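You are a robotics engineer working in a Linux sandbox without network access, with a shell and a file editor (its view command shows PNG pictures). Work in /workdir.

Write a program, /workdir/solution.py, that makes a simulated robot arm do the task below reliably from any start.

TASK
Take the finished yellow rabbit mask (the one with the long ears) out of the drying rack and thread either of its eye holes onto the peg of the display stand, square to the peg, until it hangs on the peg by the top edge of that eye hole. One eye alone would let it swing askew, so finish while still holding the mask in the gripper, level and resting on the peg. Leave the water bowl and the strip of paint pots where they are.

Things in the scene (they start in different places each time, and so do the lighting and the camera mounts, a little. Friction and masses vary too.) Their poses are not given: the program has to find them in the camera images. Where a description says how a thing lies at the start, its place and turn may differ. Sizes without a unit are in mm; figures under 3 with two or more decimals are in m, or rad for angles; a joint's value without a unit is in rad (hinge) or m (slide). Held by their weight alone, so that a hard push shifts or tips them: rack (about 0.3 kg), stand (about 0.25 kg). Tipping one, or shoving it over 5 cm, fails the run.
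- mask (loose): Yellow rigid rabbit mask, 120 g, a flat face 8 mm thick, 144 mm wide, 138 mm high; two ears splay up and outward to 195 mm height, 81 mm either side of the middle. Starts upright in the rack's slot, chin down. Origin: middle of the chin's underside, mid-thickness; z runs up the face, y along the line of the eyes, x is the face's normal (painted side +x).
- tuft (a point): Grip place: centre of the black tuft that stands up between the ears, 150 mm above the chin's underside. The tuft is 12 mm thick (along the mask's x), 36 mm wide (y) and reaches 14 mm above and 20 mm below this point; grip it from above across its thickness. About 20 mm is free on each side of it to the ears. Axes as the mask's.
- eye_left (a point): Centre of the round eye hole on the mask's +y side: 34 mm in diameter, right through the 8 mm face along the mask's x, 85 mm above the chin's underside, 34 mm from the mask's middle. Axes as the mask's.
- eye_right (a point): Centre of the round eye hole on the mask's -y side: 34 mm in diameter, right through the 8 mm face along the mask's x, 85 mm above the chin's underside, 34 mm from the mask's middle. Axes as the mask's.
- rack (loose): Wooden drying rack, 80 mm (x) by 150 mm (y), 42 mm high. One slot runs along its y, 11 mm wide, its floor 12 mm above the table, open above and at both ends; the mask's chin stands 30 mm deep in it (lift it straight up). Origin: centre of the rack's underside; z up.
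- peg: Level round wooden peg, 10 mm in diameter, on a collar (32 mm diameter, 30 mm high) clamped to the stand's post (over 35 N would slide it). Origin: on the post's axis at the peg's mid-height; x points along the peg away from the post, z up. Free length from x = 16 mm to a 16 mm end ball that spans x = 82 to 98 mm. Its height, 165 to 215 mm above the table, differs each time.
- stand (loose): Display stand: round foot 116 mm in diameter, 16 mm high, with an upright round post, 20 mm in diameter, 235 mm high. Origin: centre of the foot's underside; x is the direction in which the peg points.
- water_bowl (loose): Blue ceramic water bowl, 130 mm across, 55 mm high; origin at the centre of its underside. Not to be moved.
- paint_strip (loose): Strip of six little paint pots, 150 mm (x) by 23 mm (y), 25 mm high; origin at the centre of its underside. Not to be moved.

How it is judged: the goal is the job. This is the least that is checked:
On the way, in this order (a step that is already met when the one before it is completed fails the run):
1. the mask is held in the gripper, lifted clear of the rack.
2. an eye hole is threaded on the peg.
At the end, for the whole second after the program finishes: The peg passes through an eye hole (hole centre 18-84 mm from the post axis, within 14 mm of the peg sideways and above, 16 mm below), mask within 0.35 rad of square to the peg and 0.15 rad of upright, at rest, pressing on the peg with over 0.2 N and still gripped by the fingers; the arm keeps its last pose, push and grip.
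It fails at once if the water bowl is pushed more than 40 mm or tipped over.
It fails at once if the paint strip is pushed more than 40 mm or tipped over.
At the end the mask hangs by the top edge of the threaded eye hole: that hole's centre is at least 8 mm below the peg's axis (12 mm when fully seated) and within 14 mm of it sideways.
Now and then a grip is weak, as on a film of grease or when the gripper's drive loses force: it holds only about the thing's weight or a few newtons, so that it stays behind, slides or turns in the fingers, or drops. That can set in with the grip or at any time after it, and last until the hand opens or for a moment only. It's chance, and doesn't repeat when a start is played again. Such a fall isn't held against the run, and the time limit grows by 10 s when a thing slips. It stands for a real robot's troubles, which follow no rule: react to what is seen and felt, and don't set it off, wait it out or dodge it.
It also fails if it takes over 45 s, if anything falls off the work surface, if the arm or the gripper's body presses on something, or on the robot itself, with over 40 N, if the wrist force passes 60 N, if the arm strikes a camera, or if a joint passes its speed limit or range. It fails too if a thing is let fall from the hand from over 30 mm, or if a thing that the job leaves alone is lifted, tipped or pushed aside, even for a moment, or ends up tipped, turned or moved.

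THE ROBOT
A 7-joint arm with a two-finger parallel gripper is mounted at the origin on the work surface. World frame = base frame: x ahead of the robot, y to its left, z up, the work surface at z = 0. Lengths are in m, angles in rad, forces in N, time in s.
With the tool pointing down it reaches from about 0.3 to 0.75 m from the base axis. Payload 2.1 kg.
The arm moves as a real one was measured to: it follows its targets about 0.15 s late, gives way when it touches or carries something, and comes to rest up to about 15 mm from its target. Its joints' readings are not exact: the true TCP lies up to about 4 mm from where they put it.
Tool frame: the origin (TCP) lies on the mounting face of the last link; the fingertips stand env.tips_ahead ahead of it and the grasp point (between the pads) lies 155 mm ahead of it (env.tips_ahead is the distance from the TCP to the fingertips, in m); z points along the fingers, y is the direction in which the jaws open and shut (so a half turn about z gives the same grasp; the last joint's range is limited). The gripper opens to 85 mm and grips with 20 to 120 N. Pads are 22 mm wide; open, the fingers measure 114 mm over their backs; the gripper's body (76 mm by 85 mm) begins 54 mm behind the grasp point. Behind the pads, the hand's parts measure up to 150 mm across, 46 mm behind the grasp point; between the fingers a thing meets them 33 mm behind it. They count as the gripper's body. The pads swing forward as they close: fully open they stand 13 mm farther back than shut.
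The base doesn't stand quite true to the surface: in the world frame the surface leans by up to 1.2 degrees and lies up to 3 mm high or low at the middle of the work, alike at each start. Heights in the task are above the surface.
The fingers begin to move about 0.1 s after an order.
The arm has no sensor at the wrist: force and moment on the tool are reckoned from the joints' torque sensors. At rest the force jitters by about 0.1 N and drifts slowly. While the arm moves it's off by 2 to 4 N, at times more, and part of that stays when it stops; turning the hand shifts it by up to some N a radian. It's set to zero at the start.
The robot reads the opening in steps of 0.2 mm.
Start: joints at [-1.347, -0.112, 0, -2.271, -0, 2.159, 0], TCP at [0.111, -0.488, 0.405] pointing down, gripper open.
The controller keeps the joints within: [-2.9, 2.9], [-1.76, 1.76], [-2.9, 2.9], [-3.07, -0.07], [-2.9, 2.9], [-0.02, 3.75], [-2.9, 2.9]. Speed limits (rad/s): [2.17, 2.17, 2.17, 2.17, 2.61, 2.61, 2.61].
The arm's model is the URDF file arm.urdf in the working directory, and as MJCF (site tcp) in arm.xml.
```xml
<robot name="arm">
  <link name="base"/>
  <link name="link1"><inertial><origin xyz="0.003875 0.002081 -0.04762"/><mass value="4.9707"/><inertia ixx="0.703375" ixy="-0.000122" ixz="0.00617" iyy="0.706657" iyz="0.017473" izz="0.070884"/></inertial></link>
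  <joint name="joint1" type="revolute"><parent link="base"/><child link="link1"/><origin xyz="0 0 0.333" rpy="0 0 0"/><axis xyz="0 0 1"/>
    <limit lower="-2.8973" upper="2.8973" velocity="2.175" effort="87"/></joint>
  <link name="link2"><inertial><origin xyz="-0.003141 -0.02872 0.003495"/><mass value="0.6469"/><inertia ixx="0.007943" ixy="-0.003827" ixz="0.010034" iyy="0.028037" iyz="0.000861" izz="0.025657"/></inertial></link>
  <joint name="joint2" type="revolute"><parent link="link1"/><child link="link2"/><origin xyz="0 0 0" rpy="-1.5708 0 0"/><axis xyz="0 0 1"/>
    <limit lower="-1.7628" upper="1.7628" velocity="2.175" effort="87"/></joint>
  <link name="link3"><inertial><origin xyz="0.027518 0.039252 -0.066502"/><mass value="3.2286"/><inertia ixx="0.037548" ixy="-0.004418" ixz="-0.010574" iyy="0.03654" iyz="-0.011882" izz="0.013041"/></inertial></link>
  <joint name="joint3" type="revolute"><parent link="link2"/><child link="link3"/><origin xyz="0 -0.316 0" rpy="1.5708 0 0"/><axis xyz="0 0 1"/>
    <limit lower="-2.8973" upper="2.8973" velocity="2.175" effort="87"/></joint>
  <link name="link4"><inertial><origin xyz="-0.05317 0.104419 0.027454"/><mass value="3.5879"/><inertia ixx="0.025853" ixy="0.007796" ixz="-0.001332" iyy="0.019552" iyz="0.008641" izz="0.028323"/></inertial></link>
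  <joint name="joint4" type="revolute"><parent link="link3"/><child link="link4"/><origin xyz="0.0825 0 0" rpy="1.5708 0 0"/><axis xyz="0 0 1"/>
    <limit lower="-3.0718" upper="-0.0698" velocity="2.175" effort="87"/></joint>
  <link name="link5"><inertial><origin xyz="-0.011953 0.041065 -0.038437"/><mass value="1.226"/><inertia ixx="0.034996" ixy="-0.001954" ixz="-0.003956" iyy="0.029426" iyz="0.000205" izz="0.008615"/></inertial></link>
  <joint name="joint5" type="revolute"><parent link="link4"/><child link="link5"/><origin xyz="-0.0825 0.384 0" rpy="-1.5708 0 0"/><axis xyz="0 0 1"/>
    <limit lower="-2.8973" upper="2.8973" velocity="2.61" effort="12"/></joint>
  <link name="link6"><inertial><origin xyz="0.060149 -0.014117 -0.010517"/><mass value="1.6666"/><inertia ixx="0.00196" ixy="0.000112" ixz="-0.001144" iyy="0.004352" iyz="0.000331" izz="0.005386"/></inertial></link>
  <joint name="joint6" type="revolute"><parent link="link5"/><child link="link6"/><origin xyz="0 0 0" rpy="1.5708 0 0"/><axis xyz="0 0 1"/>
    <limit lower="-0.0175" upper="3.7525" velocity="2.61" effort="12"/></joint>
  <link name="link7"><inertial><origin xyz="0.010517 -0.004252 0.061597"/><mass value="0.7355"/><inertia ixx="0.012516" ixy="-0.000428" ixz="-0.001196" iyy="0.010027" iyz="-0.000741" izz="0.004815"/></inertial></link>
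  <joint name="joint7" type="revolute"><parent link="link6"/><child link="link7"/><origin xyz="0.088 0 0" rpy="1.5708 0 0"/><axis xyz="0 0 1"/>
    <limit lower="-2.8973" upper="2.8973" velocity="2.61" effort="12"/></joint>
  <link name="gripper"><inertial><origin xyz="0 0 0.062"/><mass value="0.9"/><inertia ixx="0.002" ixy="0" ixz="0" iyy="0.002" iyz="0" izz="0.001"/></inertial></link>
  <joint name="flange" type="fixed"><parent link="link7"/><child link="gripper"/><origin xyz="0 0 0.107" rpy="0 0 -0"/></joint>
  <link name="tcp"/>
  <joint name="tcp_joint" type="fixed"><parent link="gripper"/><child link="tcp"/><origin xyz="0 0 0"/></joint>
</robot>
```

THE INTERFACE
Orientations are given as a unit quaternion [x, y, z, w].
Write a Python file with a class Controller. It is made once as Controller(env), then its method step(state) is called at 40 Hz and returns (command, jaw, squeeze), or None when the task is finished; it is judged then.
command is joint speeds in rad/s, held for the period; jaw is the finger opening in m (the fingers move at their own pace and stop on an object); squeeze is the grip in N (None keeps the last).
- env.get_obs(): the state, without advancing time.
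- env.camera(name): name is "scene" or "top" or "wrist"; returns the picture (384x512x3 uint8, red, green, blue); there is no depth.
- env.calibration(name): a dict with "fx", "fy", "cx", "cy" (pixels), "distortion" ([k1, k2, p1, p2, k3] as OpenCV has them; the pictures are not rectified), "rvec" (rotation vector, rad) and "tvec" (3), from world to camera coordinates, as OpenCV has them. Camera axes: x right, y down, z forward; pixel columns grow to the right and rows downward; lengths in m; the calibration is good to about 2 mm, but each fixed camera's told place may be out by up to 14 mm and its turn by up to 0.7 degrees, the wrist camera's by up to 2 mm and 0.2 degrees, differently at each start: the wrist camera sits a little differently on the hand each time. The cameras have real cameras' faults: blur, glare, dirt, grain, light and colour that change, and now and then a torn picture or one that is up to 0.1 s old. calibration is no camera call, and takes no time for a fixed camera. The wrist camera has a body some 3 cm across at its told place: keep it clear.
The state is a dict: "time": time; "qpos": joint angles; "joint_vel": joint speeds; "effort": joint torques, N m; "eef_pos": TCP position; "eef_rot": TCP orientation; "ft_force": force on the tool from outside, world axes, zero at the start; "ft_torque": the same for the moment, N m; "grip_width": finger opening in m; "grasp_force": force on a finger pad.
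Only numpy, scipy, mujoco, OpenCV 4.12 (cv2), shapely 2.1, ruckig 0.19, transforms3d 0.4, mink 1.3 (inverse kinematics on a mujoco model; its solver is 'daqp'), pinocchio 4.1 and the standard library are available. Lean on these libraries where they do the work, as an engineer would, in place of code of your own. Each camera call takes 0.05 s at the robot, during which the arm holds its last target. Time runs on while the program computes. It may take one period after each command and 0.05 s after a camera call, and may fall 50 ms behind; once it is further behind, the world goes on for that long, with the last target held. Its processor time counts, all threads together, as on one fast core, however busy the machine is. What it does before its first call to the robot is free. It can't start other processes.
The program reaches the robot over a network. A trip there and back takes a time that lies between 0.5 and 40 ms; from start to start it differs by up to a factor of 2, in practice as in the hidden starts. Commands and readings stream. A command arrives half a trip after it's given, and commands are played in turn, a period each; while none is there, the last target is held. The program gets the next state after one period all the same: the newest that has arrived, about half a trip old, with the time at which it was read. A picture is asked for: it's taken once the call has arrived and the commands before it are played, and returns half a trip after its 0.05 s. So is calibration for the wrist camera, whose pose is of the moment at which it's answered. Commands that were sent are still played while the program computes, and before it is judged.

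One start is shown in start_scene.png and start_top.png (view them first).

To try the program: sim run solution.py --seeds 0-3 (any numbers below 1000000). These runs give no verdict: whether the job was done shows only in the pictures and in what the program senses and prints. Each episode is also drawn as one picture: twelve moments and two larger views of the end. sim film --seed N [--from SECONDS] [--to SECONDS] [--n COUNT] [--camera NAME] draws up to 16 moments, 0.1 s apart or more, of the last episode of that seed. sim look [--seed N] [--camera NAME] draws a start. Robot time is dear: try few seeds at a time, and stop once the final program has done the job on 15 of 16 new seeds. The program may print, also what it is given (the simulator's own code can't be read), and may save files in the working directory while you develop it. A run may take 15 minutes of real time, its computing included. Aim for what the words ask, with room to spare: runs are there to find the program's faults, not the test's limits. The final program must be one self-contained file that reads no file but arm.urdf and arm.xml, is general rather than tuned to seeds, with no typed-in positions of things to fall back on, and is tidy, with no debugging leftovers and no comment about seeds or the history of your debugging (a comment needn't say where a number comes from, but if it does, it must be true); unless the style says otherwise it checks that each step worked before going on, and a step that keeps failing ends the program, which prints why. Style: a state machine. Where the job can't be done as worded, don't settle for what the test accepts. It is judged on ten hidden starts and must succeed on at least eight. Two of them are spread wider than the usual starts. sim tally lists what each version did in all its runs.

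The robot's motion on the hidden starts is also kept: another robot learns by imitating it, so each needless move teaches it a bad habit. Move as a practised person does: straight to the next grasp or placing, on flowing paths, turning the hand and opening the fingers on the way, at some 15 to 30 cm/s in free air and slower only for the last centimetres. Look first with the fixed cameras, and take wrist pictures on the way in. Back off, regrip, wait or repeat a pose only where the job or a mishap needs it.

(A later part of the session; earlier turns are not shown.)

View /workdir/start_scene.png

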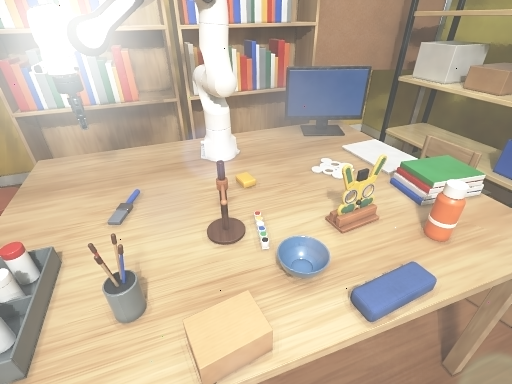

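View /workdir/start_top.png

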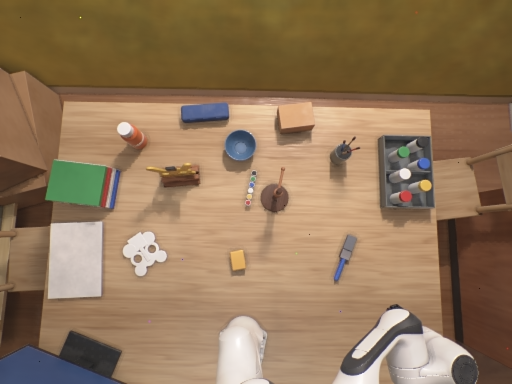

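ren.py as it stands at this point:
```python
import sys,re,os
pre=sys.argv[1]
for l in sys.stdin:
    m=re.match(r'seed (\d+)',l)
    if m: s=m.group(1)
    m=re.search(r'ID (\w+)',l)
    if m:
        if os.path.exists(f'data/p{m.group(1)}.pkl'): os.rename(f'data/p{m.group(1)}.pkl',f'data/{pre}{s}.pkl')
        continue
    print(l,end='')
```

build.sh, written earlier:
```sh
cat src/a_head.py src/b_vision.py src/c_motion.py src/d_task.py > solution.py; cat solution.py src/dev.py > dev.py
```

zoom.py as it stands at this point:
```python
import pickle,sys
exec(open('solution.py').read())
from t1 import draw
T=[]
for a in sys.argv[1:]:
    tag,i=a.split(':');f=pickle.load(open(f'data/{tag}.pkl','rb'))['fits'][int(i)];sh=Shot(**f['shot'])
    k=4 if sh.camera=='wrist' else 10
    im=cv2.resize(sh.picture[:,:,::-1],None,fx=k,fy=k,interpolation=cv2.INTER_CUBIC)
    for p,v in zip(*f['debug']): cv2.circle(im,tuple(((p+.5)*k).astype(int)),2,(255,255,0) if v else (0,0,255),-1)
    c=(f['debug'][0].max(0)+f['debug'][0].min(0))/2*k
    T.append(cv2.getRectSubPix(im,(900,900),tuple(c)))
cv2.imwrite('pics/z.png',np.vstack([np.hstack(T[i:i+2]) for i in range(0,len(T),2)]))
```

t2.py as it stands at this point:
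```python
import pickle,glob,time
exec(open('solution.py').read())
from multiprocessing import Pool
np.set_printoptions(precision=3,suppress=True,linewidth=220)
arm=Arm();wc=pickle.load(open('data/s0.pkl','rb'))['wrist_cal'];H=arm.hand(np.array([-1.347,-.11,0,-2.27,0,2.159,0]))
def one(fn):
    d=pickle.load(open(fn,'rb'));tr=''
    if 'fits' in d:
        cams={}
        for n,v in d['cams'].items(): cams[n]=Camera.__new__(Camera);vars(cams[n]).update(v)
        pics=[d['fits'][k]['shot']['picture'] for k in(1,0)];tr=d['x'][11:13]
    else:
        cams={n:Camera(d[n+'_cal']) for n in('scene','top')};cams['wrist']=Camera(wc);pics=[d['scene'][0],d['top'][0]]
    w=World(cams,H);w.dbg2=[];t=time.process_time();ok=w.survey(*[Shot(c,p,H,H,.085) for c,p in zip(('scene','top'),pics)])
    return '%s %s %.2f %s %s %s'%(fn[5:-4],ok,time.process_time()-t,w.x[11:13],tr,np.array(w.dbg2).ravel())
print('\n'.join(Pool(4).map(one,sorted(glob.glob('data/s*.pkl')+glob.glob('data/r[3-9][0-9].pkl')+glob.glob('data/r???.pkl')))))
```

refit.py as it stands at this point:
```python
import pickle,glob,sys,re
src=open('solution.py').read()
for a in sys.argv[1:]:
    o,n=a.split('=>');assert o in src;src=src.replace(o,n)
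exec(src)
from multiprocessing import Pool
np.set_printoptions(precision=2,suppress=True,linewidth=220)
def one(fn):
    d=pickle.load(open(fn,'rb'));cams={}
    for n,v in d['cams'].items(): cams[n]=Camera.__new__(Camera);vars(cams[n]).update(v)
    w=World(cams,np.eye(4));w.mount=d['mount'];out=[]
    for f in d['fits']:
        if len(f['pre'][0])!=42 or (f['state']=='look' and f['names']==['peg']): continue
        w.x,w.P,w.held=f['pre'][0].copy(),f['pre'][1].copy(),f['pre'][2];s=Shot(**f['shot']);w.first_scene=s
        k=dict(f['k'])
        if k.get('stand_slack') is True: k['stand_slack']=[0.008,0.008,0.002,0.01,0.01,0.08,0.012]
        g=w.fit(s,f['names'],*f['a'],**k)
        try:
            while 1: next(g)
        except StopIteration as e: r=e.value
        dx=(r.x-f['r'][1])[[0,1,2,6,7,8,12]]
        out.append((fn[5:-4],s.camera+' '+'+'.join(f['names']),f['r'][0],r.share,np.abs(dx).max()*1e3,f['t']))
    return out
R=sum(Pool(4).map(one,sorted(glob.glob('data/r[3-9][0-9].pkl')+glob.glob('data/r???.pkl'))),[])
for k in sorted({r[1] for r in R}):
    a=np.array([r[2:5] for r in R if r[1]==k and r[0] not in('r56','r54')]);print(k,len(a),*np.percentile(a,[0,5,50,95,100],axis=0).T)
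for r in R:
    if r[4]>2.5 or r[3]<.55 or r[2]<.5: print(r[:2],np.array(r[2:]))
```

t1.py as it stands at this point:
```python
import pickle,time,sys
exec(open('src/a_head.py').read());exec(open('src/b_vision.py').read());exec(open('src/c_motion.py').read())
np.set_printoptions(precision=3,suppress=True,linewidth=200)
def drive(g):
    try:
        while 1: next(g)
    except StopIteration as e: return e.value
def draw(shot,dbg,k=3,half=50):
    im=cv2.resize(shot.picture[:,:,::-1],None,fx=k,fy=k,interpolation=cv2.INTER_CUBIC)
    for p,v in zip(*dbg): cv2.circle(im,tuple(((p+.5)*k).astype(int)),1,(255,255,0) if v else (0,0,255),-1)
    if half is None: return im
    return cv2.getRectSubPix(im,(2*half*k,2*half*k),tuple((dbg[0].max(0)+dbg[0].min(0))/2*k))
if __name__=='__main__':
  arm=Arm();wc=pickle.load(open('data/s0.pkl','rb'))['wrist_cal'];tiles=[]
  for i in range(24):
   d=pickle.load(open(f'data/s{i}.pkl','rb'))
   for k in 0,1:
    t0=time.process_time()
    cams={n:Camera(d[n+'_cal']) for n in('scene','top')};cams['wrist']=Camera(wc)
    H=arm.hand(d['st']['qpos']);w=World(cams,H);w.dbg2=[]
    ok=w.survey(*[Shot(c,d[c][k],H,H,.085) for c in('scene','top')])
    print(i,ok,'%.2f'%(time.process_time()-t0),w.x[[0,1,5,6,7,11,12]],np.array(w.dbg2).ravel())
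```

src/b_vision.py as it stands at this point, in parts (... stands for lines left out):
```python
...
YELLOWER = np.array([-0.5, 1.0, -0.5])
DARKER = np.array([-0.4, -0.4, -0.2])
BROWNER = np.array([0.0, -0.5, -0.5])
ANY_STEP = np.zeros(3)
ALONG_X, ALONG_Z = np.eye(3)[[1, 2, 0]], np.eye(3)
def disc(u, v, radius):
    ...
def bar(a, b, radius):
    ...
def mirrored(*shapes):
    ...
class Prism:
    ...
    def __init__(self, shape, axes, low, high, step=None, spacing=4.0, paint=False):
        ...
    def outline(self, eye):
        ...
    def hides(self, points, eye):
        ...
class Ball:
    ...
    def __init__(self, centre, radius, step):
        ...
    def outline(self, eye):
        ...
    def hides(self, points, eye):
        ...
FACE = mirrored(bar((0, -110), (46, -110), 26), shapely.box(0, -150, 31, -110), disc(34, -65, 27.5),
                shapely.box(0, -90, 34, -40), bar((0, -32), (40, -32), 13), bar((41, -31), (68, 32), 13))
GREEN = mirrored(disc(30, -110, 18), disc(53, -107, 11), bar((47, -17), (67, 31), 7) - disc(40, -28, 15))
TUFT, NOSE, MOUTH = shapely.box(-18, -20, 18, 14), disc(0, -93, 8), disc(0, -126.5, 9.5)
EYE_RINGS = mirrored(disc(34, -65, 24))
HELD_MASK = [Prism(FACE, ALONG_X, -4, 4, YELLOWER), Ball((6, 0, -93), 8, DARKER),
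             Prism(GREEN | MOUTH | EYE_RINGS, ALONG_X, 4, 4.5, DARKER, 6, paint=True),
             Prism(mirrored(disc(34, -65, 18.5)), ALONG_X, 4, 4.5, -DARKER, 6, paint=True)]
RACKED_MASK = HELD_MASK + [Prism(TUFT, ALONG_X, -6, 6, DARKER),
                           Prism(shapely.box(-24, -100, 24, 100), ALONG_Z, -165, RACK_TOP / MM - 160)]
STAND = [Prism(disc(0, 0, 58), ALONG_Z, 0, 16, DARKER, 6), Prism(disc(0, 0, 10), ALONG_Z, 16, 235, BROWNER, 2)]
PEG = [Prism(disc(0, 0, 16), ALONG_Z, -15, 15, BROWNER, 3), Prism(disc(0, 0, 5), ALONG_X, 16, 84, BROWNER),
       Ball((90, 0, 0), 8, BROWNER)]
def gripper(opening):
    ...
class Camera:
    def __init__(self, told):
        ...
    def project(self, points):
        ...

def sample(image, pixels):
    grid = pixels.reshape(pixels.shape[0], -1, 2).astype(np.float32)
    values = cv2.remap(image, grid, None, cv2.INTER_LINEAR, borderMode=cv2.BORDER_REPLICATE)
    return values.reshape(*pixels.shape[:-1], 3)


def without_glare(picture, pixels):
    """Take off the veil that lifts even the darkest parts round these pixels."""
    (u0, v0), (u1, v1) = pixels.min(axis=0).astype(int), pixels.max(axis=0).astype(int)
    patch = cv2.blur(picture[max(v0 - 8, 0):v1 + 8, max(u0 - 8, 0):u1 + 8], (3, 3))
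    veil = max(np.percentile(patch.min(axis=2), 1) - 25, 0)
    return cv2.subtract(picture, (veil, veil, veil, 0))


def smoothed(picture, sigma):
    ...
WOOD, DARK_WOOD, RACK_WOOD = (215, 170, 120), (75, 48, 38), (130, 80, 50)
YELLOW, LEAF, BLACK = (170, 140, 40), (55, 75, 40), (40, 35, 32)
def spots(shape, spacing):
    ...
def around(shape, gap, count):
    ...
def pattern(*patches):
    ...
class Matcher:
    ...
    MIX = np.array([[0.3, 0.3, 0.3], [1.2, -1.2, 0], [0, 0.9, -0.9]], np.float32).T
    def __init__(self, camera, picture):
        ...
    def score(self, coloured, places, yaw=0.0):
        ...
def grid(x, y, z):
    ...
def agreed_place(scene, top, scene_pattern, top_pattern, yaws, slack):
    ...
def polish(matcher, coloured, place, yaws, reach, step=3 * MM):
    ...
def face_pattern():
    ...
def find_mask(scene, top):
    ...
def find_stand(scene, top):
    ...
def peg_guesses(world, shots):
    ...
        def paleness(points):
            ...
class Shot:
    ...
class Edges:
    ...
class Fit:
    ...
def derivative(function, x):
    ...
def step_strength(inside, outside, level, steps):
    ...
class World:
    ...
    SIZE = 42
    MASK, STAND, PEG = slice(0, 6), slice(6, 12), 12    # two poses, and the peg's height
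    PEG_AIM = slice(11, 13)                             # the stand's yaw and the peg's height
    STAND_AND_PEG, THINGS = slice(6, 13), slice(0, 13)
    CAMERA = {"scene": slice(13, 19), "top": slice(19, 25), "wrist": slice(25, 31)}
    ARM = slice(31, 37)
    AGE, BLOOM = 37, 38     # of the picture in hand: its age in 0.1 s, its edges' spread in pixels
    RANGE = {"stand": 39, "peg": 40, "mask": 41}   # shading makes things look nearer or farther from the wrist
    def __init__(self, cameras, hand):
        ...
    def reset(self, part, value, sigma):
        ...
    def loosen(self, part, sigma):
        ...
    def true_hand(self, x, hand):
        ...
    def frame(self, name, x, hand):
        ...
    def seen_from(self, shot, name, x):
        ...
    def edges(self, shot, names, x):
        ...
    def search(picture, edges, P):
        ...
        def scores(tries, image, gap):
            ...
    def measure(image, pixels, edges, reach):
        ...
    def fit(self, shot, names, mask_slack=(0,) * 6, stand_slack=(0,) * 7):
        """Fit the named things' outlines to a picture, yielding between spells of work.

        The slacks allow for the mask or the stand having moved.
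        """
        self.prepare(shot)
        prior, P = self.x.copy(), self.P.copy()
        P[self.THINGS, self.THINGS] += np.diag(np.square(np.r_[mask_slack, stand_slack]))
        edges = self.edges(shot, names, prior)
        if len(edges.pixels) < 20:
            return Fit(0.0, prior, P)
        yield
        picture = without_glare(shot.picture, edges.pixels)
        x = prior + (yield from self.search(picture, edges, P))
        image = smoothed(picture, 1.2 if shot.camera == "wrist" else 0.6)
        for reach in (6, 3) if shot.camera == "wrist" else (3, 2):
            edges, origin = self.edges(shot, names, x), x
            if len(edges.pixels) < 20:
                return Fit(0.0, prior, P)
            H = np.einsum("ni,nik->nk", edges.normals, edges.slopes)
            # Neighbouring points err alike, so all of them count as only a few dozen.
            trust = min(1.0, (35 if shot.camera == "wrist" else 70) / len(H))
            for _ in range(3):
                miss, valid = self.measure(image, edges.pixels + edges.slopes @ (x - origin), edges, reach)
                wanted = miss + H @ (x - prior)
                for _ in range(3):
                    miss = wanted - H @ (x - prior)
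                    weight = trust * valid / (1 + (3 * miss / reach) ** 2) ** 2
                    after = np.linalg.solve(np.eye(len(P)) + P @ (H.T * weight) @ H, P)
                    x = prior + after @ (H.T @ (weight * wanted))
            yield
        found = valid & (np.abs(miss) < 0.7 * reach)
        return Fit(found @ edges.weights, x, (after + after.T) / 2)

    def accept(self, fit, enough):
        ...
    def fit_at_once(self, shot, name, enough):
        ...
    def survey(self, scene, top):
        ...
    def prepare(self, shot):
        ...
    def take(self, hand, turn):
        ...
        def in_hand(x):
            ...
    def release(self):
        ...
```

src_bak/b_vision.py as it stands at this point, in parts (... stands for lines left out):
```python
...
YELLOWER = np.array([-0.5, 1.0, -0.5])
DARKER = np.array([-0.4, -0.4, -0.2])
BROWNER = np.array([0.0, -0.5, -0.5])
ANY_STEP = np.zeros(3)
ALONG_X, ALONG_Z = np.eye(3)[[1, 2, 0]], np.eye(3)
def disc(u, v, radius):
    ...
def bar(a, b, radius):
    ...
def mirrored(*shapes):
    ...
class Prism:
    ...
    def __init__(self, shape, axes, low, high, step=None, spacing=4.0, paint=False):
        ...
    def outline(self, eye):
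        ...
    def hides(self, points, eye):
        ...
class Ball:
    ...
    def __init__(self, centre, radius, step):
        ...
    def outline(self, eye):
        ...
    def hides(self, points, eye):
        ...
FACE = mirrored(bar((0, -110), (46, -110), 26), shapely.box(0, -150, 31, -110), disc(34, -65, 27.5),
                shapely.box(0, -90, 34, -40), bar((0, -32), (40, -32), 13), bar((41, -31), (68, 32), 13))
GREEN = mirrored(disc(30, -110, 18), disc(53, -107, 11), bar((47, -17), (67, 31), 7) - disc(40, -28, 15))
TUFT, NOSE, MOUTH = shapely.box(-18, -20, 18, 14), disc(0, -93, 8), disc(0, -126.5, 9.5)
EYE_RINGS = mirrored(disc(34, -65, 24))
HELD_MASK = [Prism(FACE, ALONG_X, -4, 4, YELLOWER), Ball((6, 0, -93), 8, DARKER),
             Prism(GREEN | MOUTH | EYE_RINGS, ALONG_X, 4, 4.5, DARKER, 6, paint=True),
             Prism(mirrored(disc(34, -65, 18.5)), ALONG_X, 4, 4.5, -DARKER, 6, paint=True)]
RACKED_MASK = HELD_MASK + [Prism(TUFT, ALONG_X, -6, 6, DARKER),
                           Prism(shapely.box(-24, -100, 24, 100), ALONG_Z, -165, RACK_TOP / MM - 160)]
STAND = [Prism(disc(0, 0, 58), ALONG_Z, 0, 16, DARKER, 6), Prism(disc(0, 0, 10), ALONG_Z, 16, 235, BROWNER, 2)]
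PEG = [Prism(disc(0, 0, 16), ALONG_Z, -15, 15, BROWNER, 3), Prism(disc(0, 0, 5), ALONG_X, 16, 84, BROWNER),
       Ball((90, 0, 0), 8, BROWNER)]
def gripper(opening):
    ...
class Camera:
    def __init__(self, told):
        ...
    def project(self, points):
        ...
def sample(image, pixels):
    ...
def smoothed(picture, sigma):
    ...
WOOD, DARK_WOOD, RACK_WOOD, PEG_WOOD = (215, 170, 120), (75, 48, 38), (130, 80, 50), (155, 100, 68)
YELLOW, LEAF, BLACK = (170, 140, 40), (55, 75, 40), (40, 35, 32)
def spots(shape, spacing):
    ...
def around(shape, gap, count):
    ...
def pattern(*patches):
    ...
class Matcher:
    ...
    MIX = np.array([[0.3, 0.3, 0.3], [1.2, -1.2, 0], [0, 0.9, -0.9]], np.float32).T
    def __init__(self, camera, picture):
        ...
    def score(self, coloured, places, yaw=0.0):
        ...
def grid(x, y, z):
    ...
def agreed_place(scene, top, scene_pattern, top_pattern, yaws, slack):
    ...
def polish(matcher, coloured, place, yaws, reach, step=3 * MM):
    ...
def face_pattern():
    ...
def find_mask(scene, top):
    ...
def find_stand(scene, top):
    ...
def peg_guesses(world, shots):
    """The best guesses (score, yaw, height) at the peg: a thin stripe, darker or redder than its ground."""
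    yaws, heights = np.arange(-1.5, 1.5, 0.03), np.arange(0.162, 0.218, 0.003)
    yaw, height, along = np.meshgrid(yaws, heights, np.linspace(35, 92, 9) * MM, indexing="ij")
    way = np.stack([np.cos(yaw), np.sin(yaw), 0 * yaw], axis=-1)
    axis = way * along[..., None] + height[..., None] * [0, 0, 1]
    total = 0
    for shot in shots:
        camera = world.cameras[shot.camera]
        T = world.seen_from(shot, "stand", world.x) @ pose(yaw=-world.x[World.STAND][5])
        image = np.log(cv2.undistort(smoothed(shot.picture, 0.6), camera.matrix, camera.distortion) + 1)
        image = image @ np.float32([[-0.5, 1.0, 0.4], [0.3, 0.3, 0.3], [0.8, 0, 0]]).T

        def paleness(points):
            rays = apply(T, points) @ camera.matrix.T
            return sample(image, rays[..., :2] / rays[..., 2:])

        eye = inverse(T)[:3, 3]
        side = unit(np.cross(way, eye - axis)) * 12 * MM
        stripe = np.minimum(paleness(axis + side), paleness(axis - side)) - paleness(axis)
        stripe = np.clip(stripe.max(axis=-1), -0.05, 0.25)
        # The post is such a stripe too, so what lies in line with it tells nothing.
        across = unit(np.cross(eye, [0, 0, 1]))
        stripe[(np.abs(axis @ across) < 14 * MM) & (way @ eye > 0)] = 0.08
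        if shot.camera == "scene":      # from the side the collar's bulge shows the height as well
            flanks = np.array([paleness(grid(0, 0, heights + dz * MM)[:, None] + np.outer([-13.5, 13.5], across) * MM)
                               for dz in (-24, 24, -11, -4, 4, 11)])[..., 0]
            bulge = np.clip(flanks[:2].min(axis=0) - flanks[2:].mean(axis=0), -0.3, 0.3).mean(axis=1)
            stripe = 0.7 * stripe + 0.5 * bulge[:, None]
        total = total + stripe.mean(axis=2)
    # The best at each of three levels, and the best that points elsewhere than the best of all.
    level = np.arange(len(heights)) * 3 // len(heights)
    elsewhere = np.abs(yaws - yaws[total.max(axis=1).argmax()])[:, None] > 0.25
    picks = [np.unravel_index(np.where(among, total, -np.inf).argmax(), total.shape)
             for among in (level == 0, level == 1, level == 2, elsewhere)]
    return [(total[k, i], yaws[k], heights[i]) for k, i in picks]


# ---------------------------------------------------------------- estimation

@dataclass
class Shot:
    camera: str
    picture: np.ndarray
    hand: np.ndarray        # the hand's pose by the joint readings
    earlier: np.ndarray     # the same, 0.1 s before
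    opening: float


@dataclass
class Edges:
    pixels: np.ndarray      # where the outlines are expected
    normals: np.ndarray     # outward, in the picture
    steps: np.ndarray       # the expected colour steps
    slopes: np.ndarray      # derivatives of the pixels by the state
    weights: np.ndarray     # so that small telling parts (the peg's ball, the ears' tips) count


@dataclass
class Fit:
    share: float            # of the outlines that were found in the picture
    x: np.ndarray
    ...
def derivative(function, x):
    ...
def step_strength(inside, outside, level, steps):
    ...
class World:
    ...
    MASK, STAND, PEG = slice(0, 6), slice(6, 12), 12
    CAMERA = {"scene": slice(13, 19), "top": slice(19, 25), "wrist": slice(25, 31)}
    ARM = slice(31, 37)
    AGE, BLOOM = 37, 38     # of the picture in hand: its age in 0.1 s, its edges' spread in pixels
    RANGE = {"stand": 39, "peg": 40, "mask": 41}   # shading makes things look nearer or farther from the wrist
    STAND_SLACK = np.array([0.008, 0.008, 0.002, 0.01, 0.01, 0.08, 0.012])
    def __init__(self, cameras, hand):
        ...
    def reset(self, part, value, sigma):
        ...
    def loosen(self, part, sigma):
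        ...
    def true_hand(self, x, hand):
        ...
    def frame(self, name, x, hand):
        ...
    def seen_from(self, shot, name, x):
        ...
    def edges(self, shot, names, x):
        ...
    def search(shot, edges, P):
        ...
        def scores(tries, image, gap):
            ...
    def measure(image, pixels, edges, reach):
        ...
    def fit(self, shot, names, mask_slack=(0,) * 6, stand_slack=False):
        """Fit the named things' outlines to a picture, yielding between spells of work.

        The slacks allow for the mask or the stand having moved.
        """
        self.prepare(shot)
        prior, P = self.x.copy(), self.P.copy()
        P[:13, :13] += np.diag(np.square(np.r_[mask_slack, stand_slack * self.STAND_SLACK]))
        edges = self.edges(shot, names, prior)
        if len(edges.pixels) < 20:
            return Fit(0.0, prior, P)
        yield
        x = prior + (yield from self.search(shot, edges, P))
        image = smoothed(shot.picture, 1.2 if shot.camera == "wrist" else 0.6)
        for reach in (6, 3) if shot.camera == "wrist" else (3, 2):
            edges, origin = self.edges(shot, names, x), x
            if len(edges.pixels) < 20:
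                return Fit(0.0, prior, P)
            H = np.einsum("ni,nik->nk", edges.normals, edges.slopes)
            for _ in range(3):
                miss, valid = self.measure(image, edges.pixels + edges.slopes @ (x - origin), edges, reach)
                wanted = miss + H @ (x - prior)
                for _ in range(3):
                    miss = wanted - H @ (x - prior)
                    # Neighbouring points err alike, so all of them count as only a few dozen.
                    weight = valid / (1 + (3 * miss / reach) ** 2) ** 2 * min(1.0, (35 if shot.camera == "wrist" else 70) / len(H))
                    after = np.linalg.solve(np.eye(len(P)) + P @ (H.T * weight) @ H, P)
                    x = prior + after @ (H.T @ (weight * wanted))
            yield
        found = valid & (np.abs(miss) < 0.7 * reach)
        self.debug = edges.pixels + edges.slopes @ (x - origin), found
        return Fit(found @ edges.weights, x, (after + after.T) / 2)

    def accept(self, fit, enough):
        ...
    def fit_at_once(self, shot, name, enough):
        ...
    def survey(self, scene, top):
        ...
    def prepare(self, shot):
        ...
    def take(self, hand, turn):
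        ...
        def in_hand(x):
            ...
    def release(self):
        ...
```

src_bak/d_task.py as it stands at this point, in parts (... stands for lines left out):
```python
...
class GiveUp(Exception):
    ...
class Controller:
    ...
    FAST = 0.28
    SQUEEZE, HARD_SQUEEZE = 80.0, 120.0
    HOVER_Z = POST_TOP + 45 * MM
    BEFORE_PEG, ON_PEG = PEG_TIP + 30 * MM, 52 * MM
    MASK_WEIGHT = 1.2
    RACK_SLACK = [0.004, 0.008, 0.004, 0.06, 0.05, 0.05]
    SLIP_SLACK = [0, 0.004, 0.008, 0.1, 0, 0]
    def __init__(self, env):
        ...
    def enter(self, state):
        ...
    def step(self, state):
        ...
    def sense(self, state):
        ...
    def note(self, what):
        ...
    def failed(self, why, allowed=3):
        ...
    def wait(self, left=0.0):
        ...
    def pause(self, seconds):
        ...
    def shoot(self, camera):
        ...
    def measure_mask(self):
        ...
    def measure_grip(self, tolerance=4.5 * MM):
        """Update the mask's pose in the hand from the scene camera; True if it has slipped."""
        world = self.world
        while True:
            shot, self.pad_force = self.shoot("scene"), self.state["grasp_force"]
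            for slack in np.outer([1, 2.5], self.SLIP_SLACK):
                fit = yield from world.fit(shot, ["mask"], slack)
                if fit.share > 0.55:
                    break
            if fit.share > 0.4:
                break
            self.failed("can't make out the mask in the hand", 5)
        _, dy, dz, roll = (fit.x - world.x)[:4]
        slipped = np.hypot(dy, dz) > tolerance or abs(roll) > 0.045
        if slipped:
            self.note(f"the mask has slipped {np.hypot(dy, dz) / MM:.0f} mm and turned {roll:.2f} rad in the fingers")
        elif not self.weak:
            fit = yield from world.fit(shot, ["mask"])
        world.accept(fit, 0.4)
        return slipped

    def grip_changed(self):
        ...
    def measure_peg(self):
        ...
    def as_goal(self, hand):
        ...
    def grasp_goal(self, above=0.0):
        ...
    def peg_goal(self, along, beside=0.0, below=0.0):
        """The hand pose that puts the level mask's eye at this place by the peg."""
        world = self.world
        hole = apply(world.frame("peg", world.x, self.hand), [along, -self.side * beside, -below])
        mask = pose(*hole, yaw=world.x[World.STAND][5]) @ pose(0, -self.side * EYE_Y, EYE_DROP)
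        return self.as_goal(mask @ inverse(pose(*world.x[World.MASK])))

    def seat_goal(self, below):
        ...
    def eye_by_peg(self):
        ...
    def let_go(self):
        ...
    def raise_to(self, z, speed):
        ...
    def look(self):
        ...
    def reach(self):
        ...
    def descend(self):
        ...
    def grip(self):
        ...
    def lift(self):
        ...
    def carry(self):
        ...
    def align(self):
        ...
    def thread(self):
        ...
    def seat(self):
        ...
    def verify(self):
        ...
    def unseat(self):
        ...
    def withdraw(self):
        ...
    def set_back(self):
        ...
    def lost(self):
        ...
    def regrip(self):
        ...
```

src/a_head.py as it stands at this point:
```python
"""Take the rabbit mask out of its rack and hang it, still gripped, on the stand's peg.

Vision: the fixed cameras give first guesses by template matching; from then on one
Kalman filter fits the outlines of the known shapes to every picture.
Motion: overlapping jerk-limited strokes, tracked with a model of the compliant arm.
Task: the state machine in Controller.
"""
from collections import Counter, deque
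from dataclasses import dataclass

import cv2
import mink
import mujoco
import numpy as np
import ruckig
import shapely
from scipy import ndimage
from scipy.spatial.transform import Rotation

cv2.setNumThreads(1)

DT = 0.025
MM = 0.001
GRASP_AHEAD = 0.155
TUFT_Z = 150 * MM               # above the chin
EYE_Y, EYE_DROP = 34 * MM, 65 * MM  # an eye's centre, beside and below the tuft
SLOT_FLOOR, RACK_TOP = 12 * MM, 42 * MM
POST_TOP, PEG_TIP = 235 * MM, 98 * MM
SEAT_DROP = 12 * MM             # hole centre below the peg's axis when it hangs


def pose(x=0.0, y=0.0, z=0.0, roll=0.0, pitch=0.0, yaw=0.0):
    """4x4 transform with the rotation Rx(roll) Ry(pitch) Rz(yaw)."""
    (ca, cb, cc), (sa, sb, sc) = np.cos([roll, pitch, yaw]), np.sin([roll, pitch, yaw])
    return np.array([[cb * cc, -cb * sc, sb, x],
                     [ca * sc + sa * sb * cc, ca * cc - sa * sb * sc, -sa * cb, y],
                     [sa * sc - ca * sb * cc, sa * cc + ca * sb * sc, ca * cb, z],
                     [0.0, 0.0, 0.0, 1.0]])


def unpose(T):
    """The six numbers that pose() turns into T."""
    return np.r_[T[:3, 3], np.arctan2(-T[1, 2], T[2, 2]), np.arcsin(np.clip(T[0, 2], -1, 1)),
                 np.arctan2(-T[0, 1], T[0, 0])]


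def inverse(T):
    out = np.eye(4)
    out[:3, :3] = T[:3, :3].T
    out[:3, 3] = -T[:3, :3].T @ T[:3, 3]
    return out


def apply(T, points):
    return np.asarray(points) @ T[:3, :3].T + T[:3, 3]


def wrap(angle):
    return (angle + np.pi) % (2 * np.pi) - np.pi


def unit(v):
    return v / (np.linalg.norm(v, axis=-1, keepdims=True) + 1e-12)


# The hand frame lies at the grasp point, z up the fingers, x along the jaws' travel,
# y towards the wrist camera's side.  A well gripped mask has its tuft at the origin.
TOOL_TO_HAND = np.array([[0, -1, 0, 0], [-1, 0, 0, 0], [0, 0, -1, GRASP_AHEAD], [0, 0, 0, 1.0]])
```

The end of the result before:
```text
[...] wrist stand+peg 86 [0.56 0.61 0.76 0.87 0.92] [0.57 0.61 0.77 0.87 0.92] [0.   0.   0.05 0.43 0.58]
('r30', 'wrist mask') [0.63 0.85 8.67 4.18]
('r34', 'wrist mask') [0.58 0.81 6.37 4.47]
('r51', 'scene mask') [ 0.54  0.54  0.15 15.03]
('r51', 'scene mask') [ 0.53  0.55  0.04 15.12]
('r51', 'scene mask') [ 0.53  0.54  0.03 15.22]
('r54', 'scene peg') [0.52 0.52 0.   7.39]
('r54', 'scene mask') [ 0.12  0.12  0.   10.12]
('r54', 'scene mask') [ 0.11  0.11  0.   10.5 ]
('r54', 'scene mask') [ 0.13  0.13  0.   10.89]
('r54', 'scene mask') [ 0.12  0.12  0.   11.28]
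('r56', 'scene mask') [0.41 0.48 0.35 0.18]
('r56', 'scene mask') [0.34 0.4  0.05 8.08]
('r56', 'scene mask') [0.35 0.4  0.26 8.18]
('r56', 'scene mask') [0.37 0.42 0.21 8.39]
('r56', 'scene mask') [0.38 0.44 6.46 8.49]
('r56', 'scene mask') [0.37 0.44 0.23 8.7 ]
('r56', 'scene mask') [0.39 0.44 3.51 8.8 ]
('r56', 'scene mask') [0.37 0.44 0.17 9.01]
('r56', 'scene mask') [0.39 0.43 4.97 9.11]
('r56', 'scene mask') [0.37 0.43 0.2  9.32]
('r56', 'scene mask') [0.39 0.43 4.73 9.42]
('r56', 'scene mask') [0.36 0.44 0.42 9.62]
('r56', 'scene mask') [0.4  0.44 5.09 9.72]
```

```bash
cd /workdir; export OMP_NUM_THREADS=1; python - <<'E'
import pickle
exec(open('solution.py').read())
T=[]
for tag in('r56','r101'):
  d=pickle.load(open(f'data/{tag}.pkl','rb'));cams={}
  for n,v in d['cams'].items(): cams[n]=Camera.__new__(Camera);vars(cams[n]).update(v)
  w=World(cams,np.eye(4));w.mount=d['mount']
  f=[f for f in d['fits'] if f['state']=='lift'][-2];w.held=True;s=Shot(**f['shot'])
  e=w.edges(s,['mask'],f['r'][1]);p=without_glare(s.picture,e.pixels);print((s.picture.astype(int)-p).max())
  m,v=w.measure(smoothed(p,.6),e.pixels,e,2)
  u0,v0=(e.pixels.min(0)-10).astype(int);im=cv2.resize(p[v0:v0+100,u0:u0+80],None,fx=8,fy=8,interpolation=cv2.INTER_CUBIC);T.append(im.copy())
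  for q,n,mm,vv in zip(e.pixels,e.normals,m,v): cv2.circle(im,tuple(((q-[u0,v0]+.5)*8).astype(int)),3,(0,255,0) if vv and abs(mm)<1.4 else (0,0,255) if vv else (255,0,0),-1)
  T.append(im)
cv2.imwrite('pics/z.png',np.hstack(T[:2]+T[3:])[...,::-1])
E
```

View /workdir/pics/z.png

```text
85
0
```

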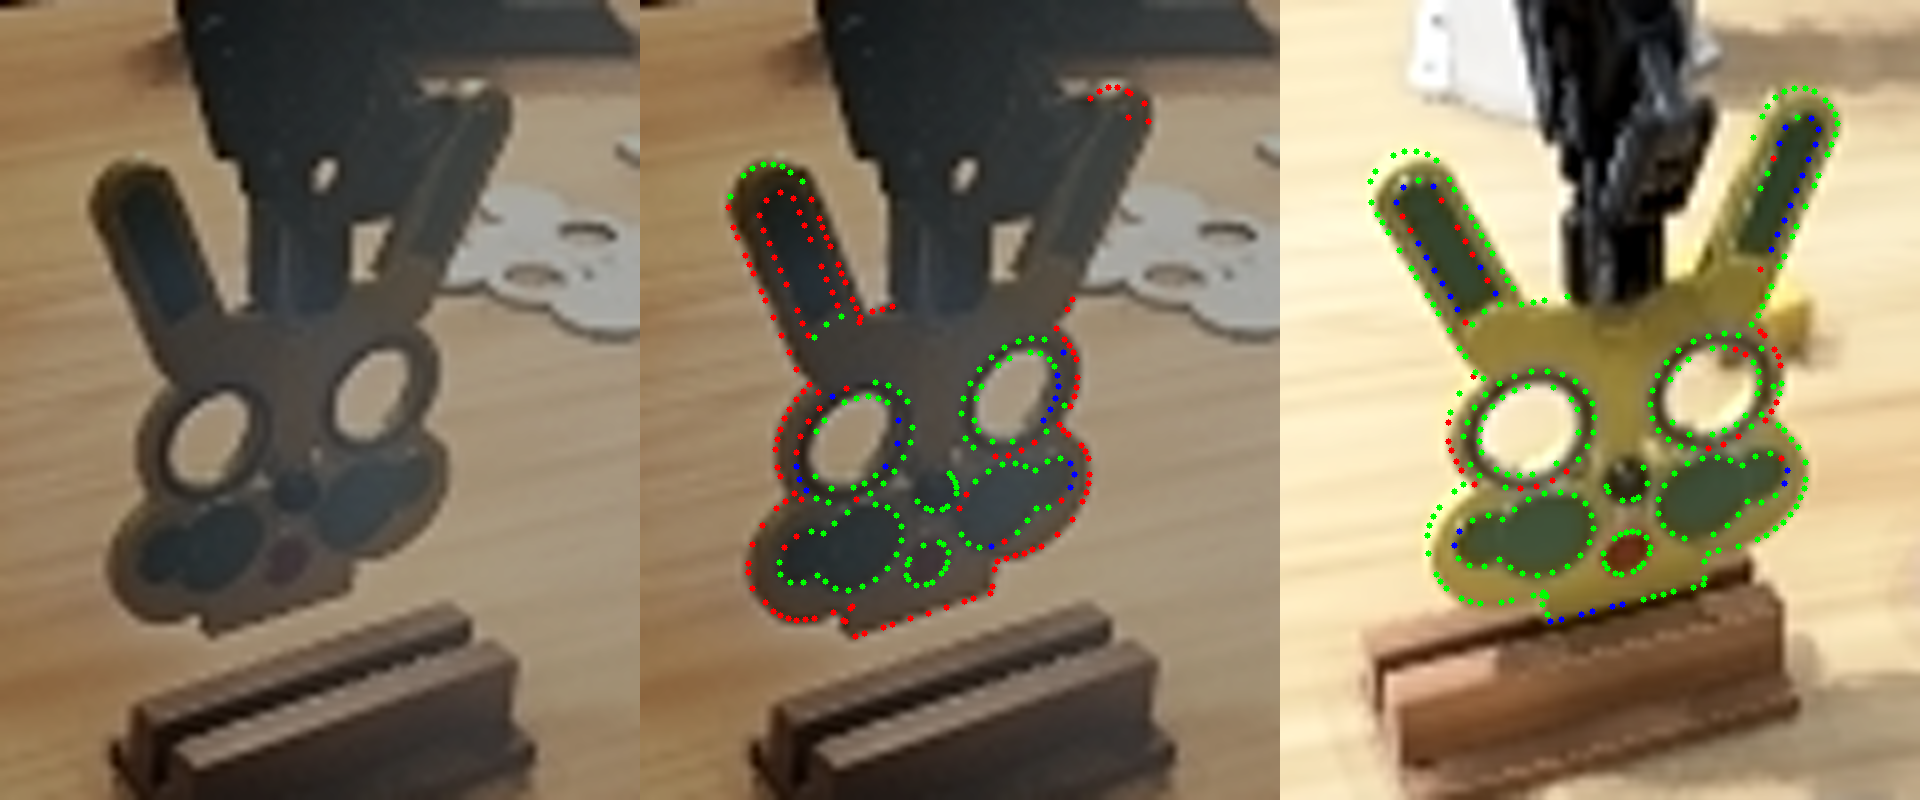

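```bash
cd /workdir; export OMP_NUM_THREADS=1; 
echo LIN; python refit.py "return cv2.subtract(picture, (veil, veil, veil, 0))=>return cv2.LUT(picture,(np.maximum(np.arange(256.)**2.2-max((veil+25)**2.2-25**2.2,0),0)**(1/2.2)).astype('u1'))" | grep -v "r5[14]"
echo ANY; python refit.py "        return Edges(*found, weights=>        if without_glare(shot.picture,found[0]).max()<215: found[2][(found[2]==YELLOWER).all(1)]=0
        return Edges(*found, weights" | grep -v "r5[14]"
python - <<'E'
import pickle,glob
exec(open('solution.py').read())
o=[]
for fn in sorted(glob.glob('data/s*.pkl')+glob.glob('data/r[3-9][0-9].pkl')+glob.glob('data/r???.pkl')):
    d=pickle.load(open(fn,'rb'))
    if 'fits' in d:
        cams={}
        for n,v in d['cams'].items(): cams[n]=Camera.__new__(Camera);vars(cams[n]).update(v)
        pics=[d['fits'][k]['shot']['picture'] for k in(1,0)]
    else:
        cams={n:Camera(d[n+'_cal']) for n in('scene','top')};pics=[d['scene'][0],d['top'][0]]
    m=[Matcher(cams[c],p) for c,p in zip(('scene','top'),pics)]
    o.append('%s %.2f %.2f'%(fn[5:-4],find_mask(*m)[0],find_stand(*m)[0]))
print(' | '.join(o))
E
```

```text
LIN
scene mask 169 [0.53 0.68 0.81 0.89 0.92] [0.53 0.72 0.81 0.88 0.91] [0.   0.   0.   0.18 1.54]
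scene peg 25 [0.65 0.74 0.91 0.98 0.99] [0.65 0.74 0.91 0.98 0.98] [0.   0.   0.   0.06 0.14]
scene stand 24 [0.93 0.94 0.97 1.   1.  ] [0.93 0.94 0.97 1.   1.  ] [0.   0.   0.   0.09 0.42]
top stand 24 [0.9  0.92 0.99 1.   1.  ] [0.92 0.93 0.99 1.   1.  ] [0.02 0.03 0.06 0.45 0.59]
wrist mask 56 [0.58 0.62 0.79 0.92 0.97] [0.6  0.64 0.8  0.93 0.96] [0.   0.   0.1  1.16 8.67]
wrist stand+peg 86 [0.56 0.61 0.76 0.87 0.92] [0.57 0.61 0.77 0.87 0.92] [0.   0.   0.05 0.43 0.58]
('r30', 'wrist mask') [0.63 0.85 8.67 4.18]
('r34', 'wrist mask') [0.58 0.81 6.37 4.47]
('r56', 'scene mask') [0.41 0.5  0.44 0.18]
('r56', 'scene mask') [0.34 0.45 0.22 8.08]
('r56', 'scene mask') [0.35 0.45 0.29 8.18]
('r56', 'scene mask') [0.37 0.47 0.35 8.39]
('r56', 'scene mask') [0.38 0.46 6.67 8.49]
('r56', 'scene mask') [0.37 0.49 0.35 8.7 ]
('r56', 'scene mask') [0.39 0.49 3.96 8.8 ]
('r56', 'scene mask') [0.37 0.49 0.66 9.01]
('r56', 'scene mask') [0.39 0.48 5.6  9.11]
('r56', 'scene mask') [0.37 0.49 0.37 9.32]
('r56', 'scene mask') [0.39 0.48 5.11 9.42]
('r56', 'scene mask') [0.36 0.49 0.44 9.62]
('r56', 'scene mask') [0.4  0.49 5.36 9.72]
ANY
scene mask 169 [0.53 0.68 0.81 0.89 0.92] [0.54 0.72 0.81 0.88 0.91] [0.   0.   0.   0.11 0.99]
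scene peg 25 [0.65 0.74 0.91 0.98 0.99] [0.65 0.74 0.91 0.98 0.98] [0.   0.   0.   0.04 0.12]
scene stand 24 [0.93 0.94 0.97 1.   1.  ] [0.93 0.94 0.97 1.   1.  ] [0.   0.   0.   0.03 0.03]
top stand 24 [0.9  0.92 0.99 1.   1.  ] [0.91 0.92 0.99 1.   1.  ] [0.   0.   0.01 0.23 0.4 ]
wrist mask 56 [0.58 0.62 0.79 0.92 0.97] [0.6  0.64 0.8  0.9  0.96] [0.   0.   0.11 2.28 8.67]
wrist stand+peg 86 [0.56 0.61 0.76 0.87 0.92] [0.57 0.61 0.77 0.87 0.92] [0.   0.   0.05 0.43 0.58]
('r30', 'wrist mask') [0.63 0.85 8.67 4.18]
('r34', 'wrist mask') [0.58 0.81 6.37 4.47]
('r52', 'wrist mask') [0.71 0.78 4.14 3.11]
('r56', 'scene mask') [0.41 0.78 1.55 0.18]
('r56', 'scene mask') [0.34 0.78 0.33 8.08]
('r56', 'scene mask') [0.35 0.79 0.49 8.18]
('r56', 'scene mask') [0.37 0.81 0.49 8.39]
('r56', 'scene mask') [0.38 0.81 6.87 8.49]
('r56', 'scene mask') [0.37 0.82 0.6  8.7 ]
('r56', 'scene mask') [0.39 0.83 3.93 8.8 ]
('r56', 'scene mask') [0.37 0.81 0.74 9.01]
('r56', 'scene mask') [0.39 0.82 5.62 9.11]
('r56', 'scene mask') [0.37 0.82 0.58 9.32]
('r56', 'scene mask') [0.39 0.81 5.38 9.42]
('r56', 'scene mask') [0.36 0.82 0.66 9.62]
('r56', 'scene mask') [0.4  0.82 5.63 9.72]
r100 0.60 0.82 | r101 0.73 0.89 | r102 0.77 0.85 | r103 0.80 0.75 | r104 0.82 0.84 | r105 0.74 0.90 | r106 0.77 0.77 | r107 0.70 0.78 | r30 0.74 0.85 | r31 0.71 0.86 | r32 0.75 0.71 | r33 0.72 0.82 | r34 0.70 0.89 | r35 0.74 0.83 | r36 0.74 0.89 | r37 0.82 0.76 | r38 0.70 0.84 | r39 0.67 0.87 | r40 0.74 0.82 | r41 0.65 0.83 | r51 0.69 0.75 | r52 0.74 0.87 | r53 0.76 0.86 | r54 0.71 0.79 | r55 0.65 0.79 | r56 0.62 0.82 | s0 0.56 0.88 | s1 0.77 0.83 | s10 0.70 0.88 | s11 0.68 0.79 | s12 0.69 0.83 | s13 0.76 0.78 | s14 0.69 0.86 | s15 0.74 0.81 | s16 0.62 0.89 | s17 0.70 0.88 | s18 0.70 0.82 | s19 0.76 0.91 | s2 0.67 0.89 | s20 0.69 0.83 | s21 0.69 0.91 | s22 0.75 0.86 | s23 0.71 0.88 | s3 0.81 0.82 | s4 0.77 0.78 | s5 0.73 0.81 | s6 0.68 0.82 | s7 0.71 0.85 | s8 0.46 0.85 | s9 0.74 0.82
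```

```bash
cd /workdir; export OMP_NUM_THREADS=1; python - <<'E'
def sub(fn,pairs):
    s=open(fn).read()
    for a,b in pairs:
        assert s.count(a)==1,(fn,a,s.count(a))
        s=s.replace(a,b)
    open(fn,'w').write(s)
sub('src/b_vision.py',[
('''def without_glare(picture, pixels):
    """Take off the veil that lifts even the darkest parts round these pixels."""''','''def glare(picture, pixels):
    """By how many grey levels a veil lifts even the darkest parts round these pixels."""'''),
("""    veil = max(np.percentile(patch.min(axis=2), 1) - 25, 0)
    return cv2.subtract(picture, (veil, veil, veil, 0))
""","""    return max(np.percentile(patch[::2, ::2].min(axis=2), 1) - 25, 0.0)
"""),
("""(the peg's ball, the ears' tips) count
""","""(the peg's ball, the ears' tips) count

    def allow_for(self, veil):
        \"\"\"Heavy glare takes the mask's hue away, and leaves only steps in brightness.\"\"\"
        if veil > 35:
            self.steps[np.all(self.steps == YELLOWER, axis=1)] = ANY_STEP
"""),
("""        picture = without_glare(shot.picture, edges.pixels)
""","""        veil = glare(shot.picture, edges.pixels)
        picture = cv2.subtract(shot.picture, (veil, veil, veil, 0))
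        edges.allow_for(veil)
"""),
("""            H = np.einsum("ni,nik->nk", edges.normals, edges.slopes)
""","""            edges.allow_for(veil)
            H = np.einsum("ni,nik->nk", edges.normals, edges.slopes)
"""),
])
sub('src/d_task.py',[
("""        world = self.world
        while True:
            shot, self.pad_force""","""        world = self.world
        for attempt in itertools.count():
            shot, self.pad_force"""),
("""                break
            self.failed("can't make out the mask in the hand", 5)
""","""                break
            if self.weak:
                self.failed("can't make out the mask in the weakened grip", 5)
            elif attempt:
                self.note("can't make out the mask, but the grip feels firm")
                return False
"""),
])
sub('src/a_head.py',[("from collections import","import itertools\nfrom collections import")])
E
sh build.sh; python refit.py | grep -v r5[14]; python t2.py | awk '{print $1,$2,$4,$5,$6,$7,$8,$9}' | column -c 200;  (cat dev.py; echo "MODE='F'"; cat src/inj.py) > inj_F.py; sim run inj_F.py --seeds 56 | python ren.py r | grep -v printed
```

```text
scene mask 169 [0.53 0.68 0.81 0.89 0.92] [0.54 0.72 0.81 0.88 0.91] [0.   0.   0.   0.12 1.06]
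scene peg 25 [0.65 0.74 0.91 0.98 0.99] [0.65 0.74 0.91 0.98 0.98] [0.   0.   0.   0.04 0.14]
scene stand 24 [0.93 0.94 0.97 1.   1.  ] [0.93 0.94 0.97 1.   1.  ] [0.   0.   0.   0.02 0.03]
top stand 24 [0.9  0.92 0.99 1.   1.  ] [0.91 0.92 0.99 1.   1.  ] [0.   0.   0.01 0.23 0.4 ]
wrist mask 56 [0.58 0.62 0.79 0.92 0.97] [0.6  0.64 0.8  0.93 0.96] [0.   0.   0.09 1.16 8.67]
wrist stand+peg 86 [0.56 0.61 0.76 0.87 0.92] [0.57 0.61 0.77 0.87 0.92] [0.   0.   0.05 0.43 0.58]
('r30', 'wrist mask') [0.63 0.85 8.67 4.18]
('r34', 'wrist mask') [0.58 0.81 6.37 4.47]
('r56', 'scene mask') [0.41 0.78 1.55 0.18]
('r56', 'scene mask') [0.34 0.78 0.33 8.08]
('r56', 'scene mask') [0.35 0.79 0.49 8.18]
('r56', 'scene mask') [0.37 0.81 0.49 8.39]
('r56', 'scene mask') [0.38 0.81 6.87 8.49]
('r56', 'scene mask') [0.37 0.82 0.6  8.7 ]
('r56', 'scene mask') [0.39 0.83 3.93 8.8 ]
('r56', 'scene mask') [0.37 0.81 0.74 9.01]
('r56', 'scene mask') [0.39 0.82 5.62 9.11]
('r56', 'scene mask') [0.37 0.82 0.58 9.32]
('r56', 'scene mask') [0.39 0.81 5.38 9.42]
('r56', 'scene mask') [0.36 0.82 0.66 9.62]
('r56', 'scene mask') [0.4  0.82 5.63 9.72]
seed 56: ran (15.35 s, 0.49 s of it while the program computed)
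  peaks (forces smoothed over 0.04 s; joint_speed as a share of its limit): {'wrist_N': 12.33, 'joint_speed': 0.35}
    5.8 s, lift: the grip has weakened to 12 N.
    5.8 s, set_back: the grip is too weak to carry the mask.
    Done at 14.0 s: eye 51 mm from the post, 14.6 mm below and 2.9 mm beside the peg, tilt 0.00 rad, pressing 3.5 N.
seed 56 drawn, picture: /workdir/pics/film_63_56.png
1 run
bash: column: command not found
```

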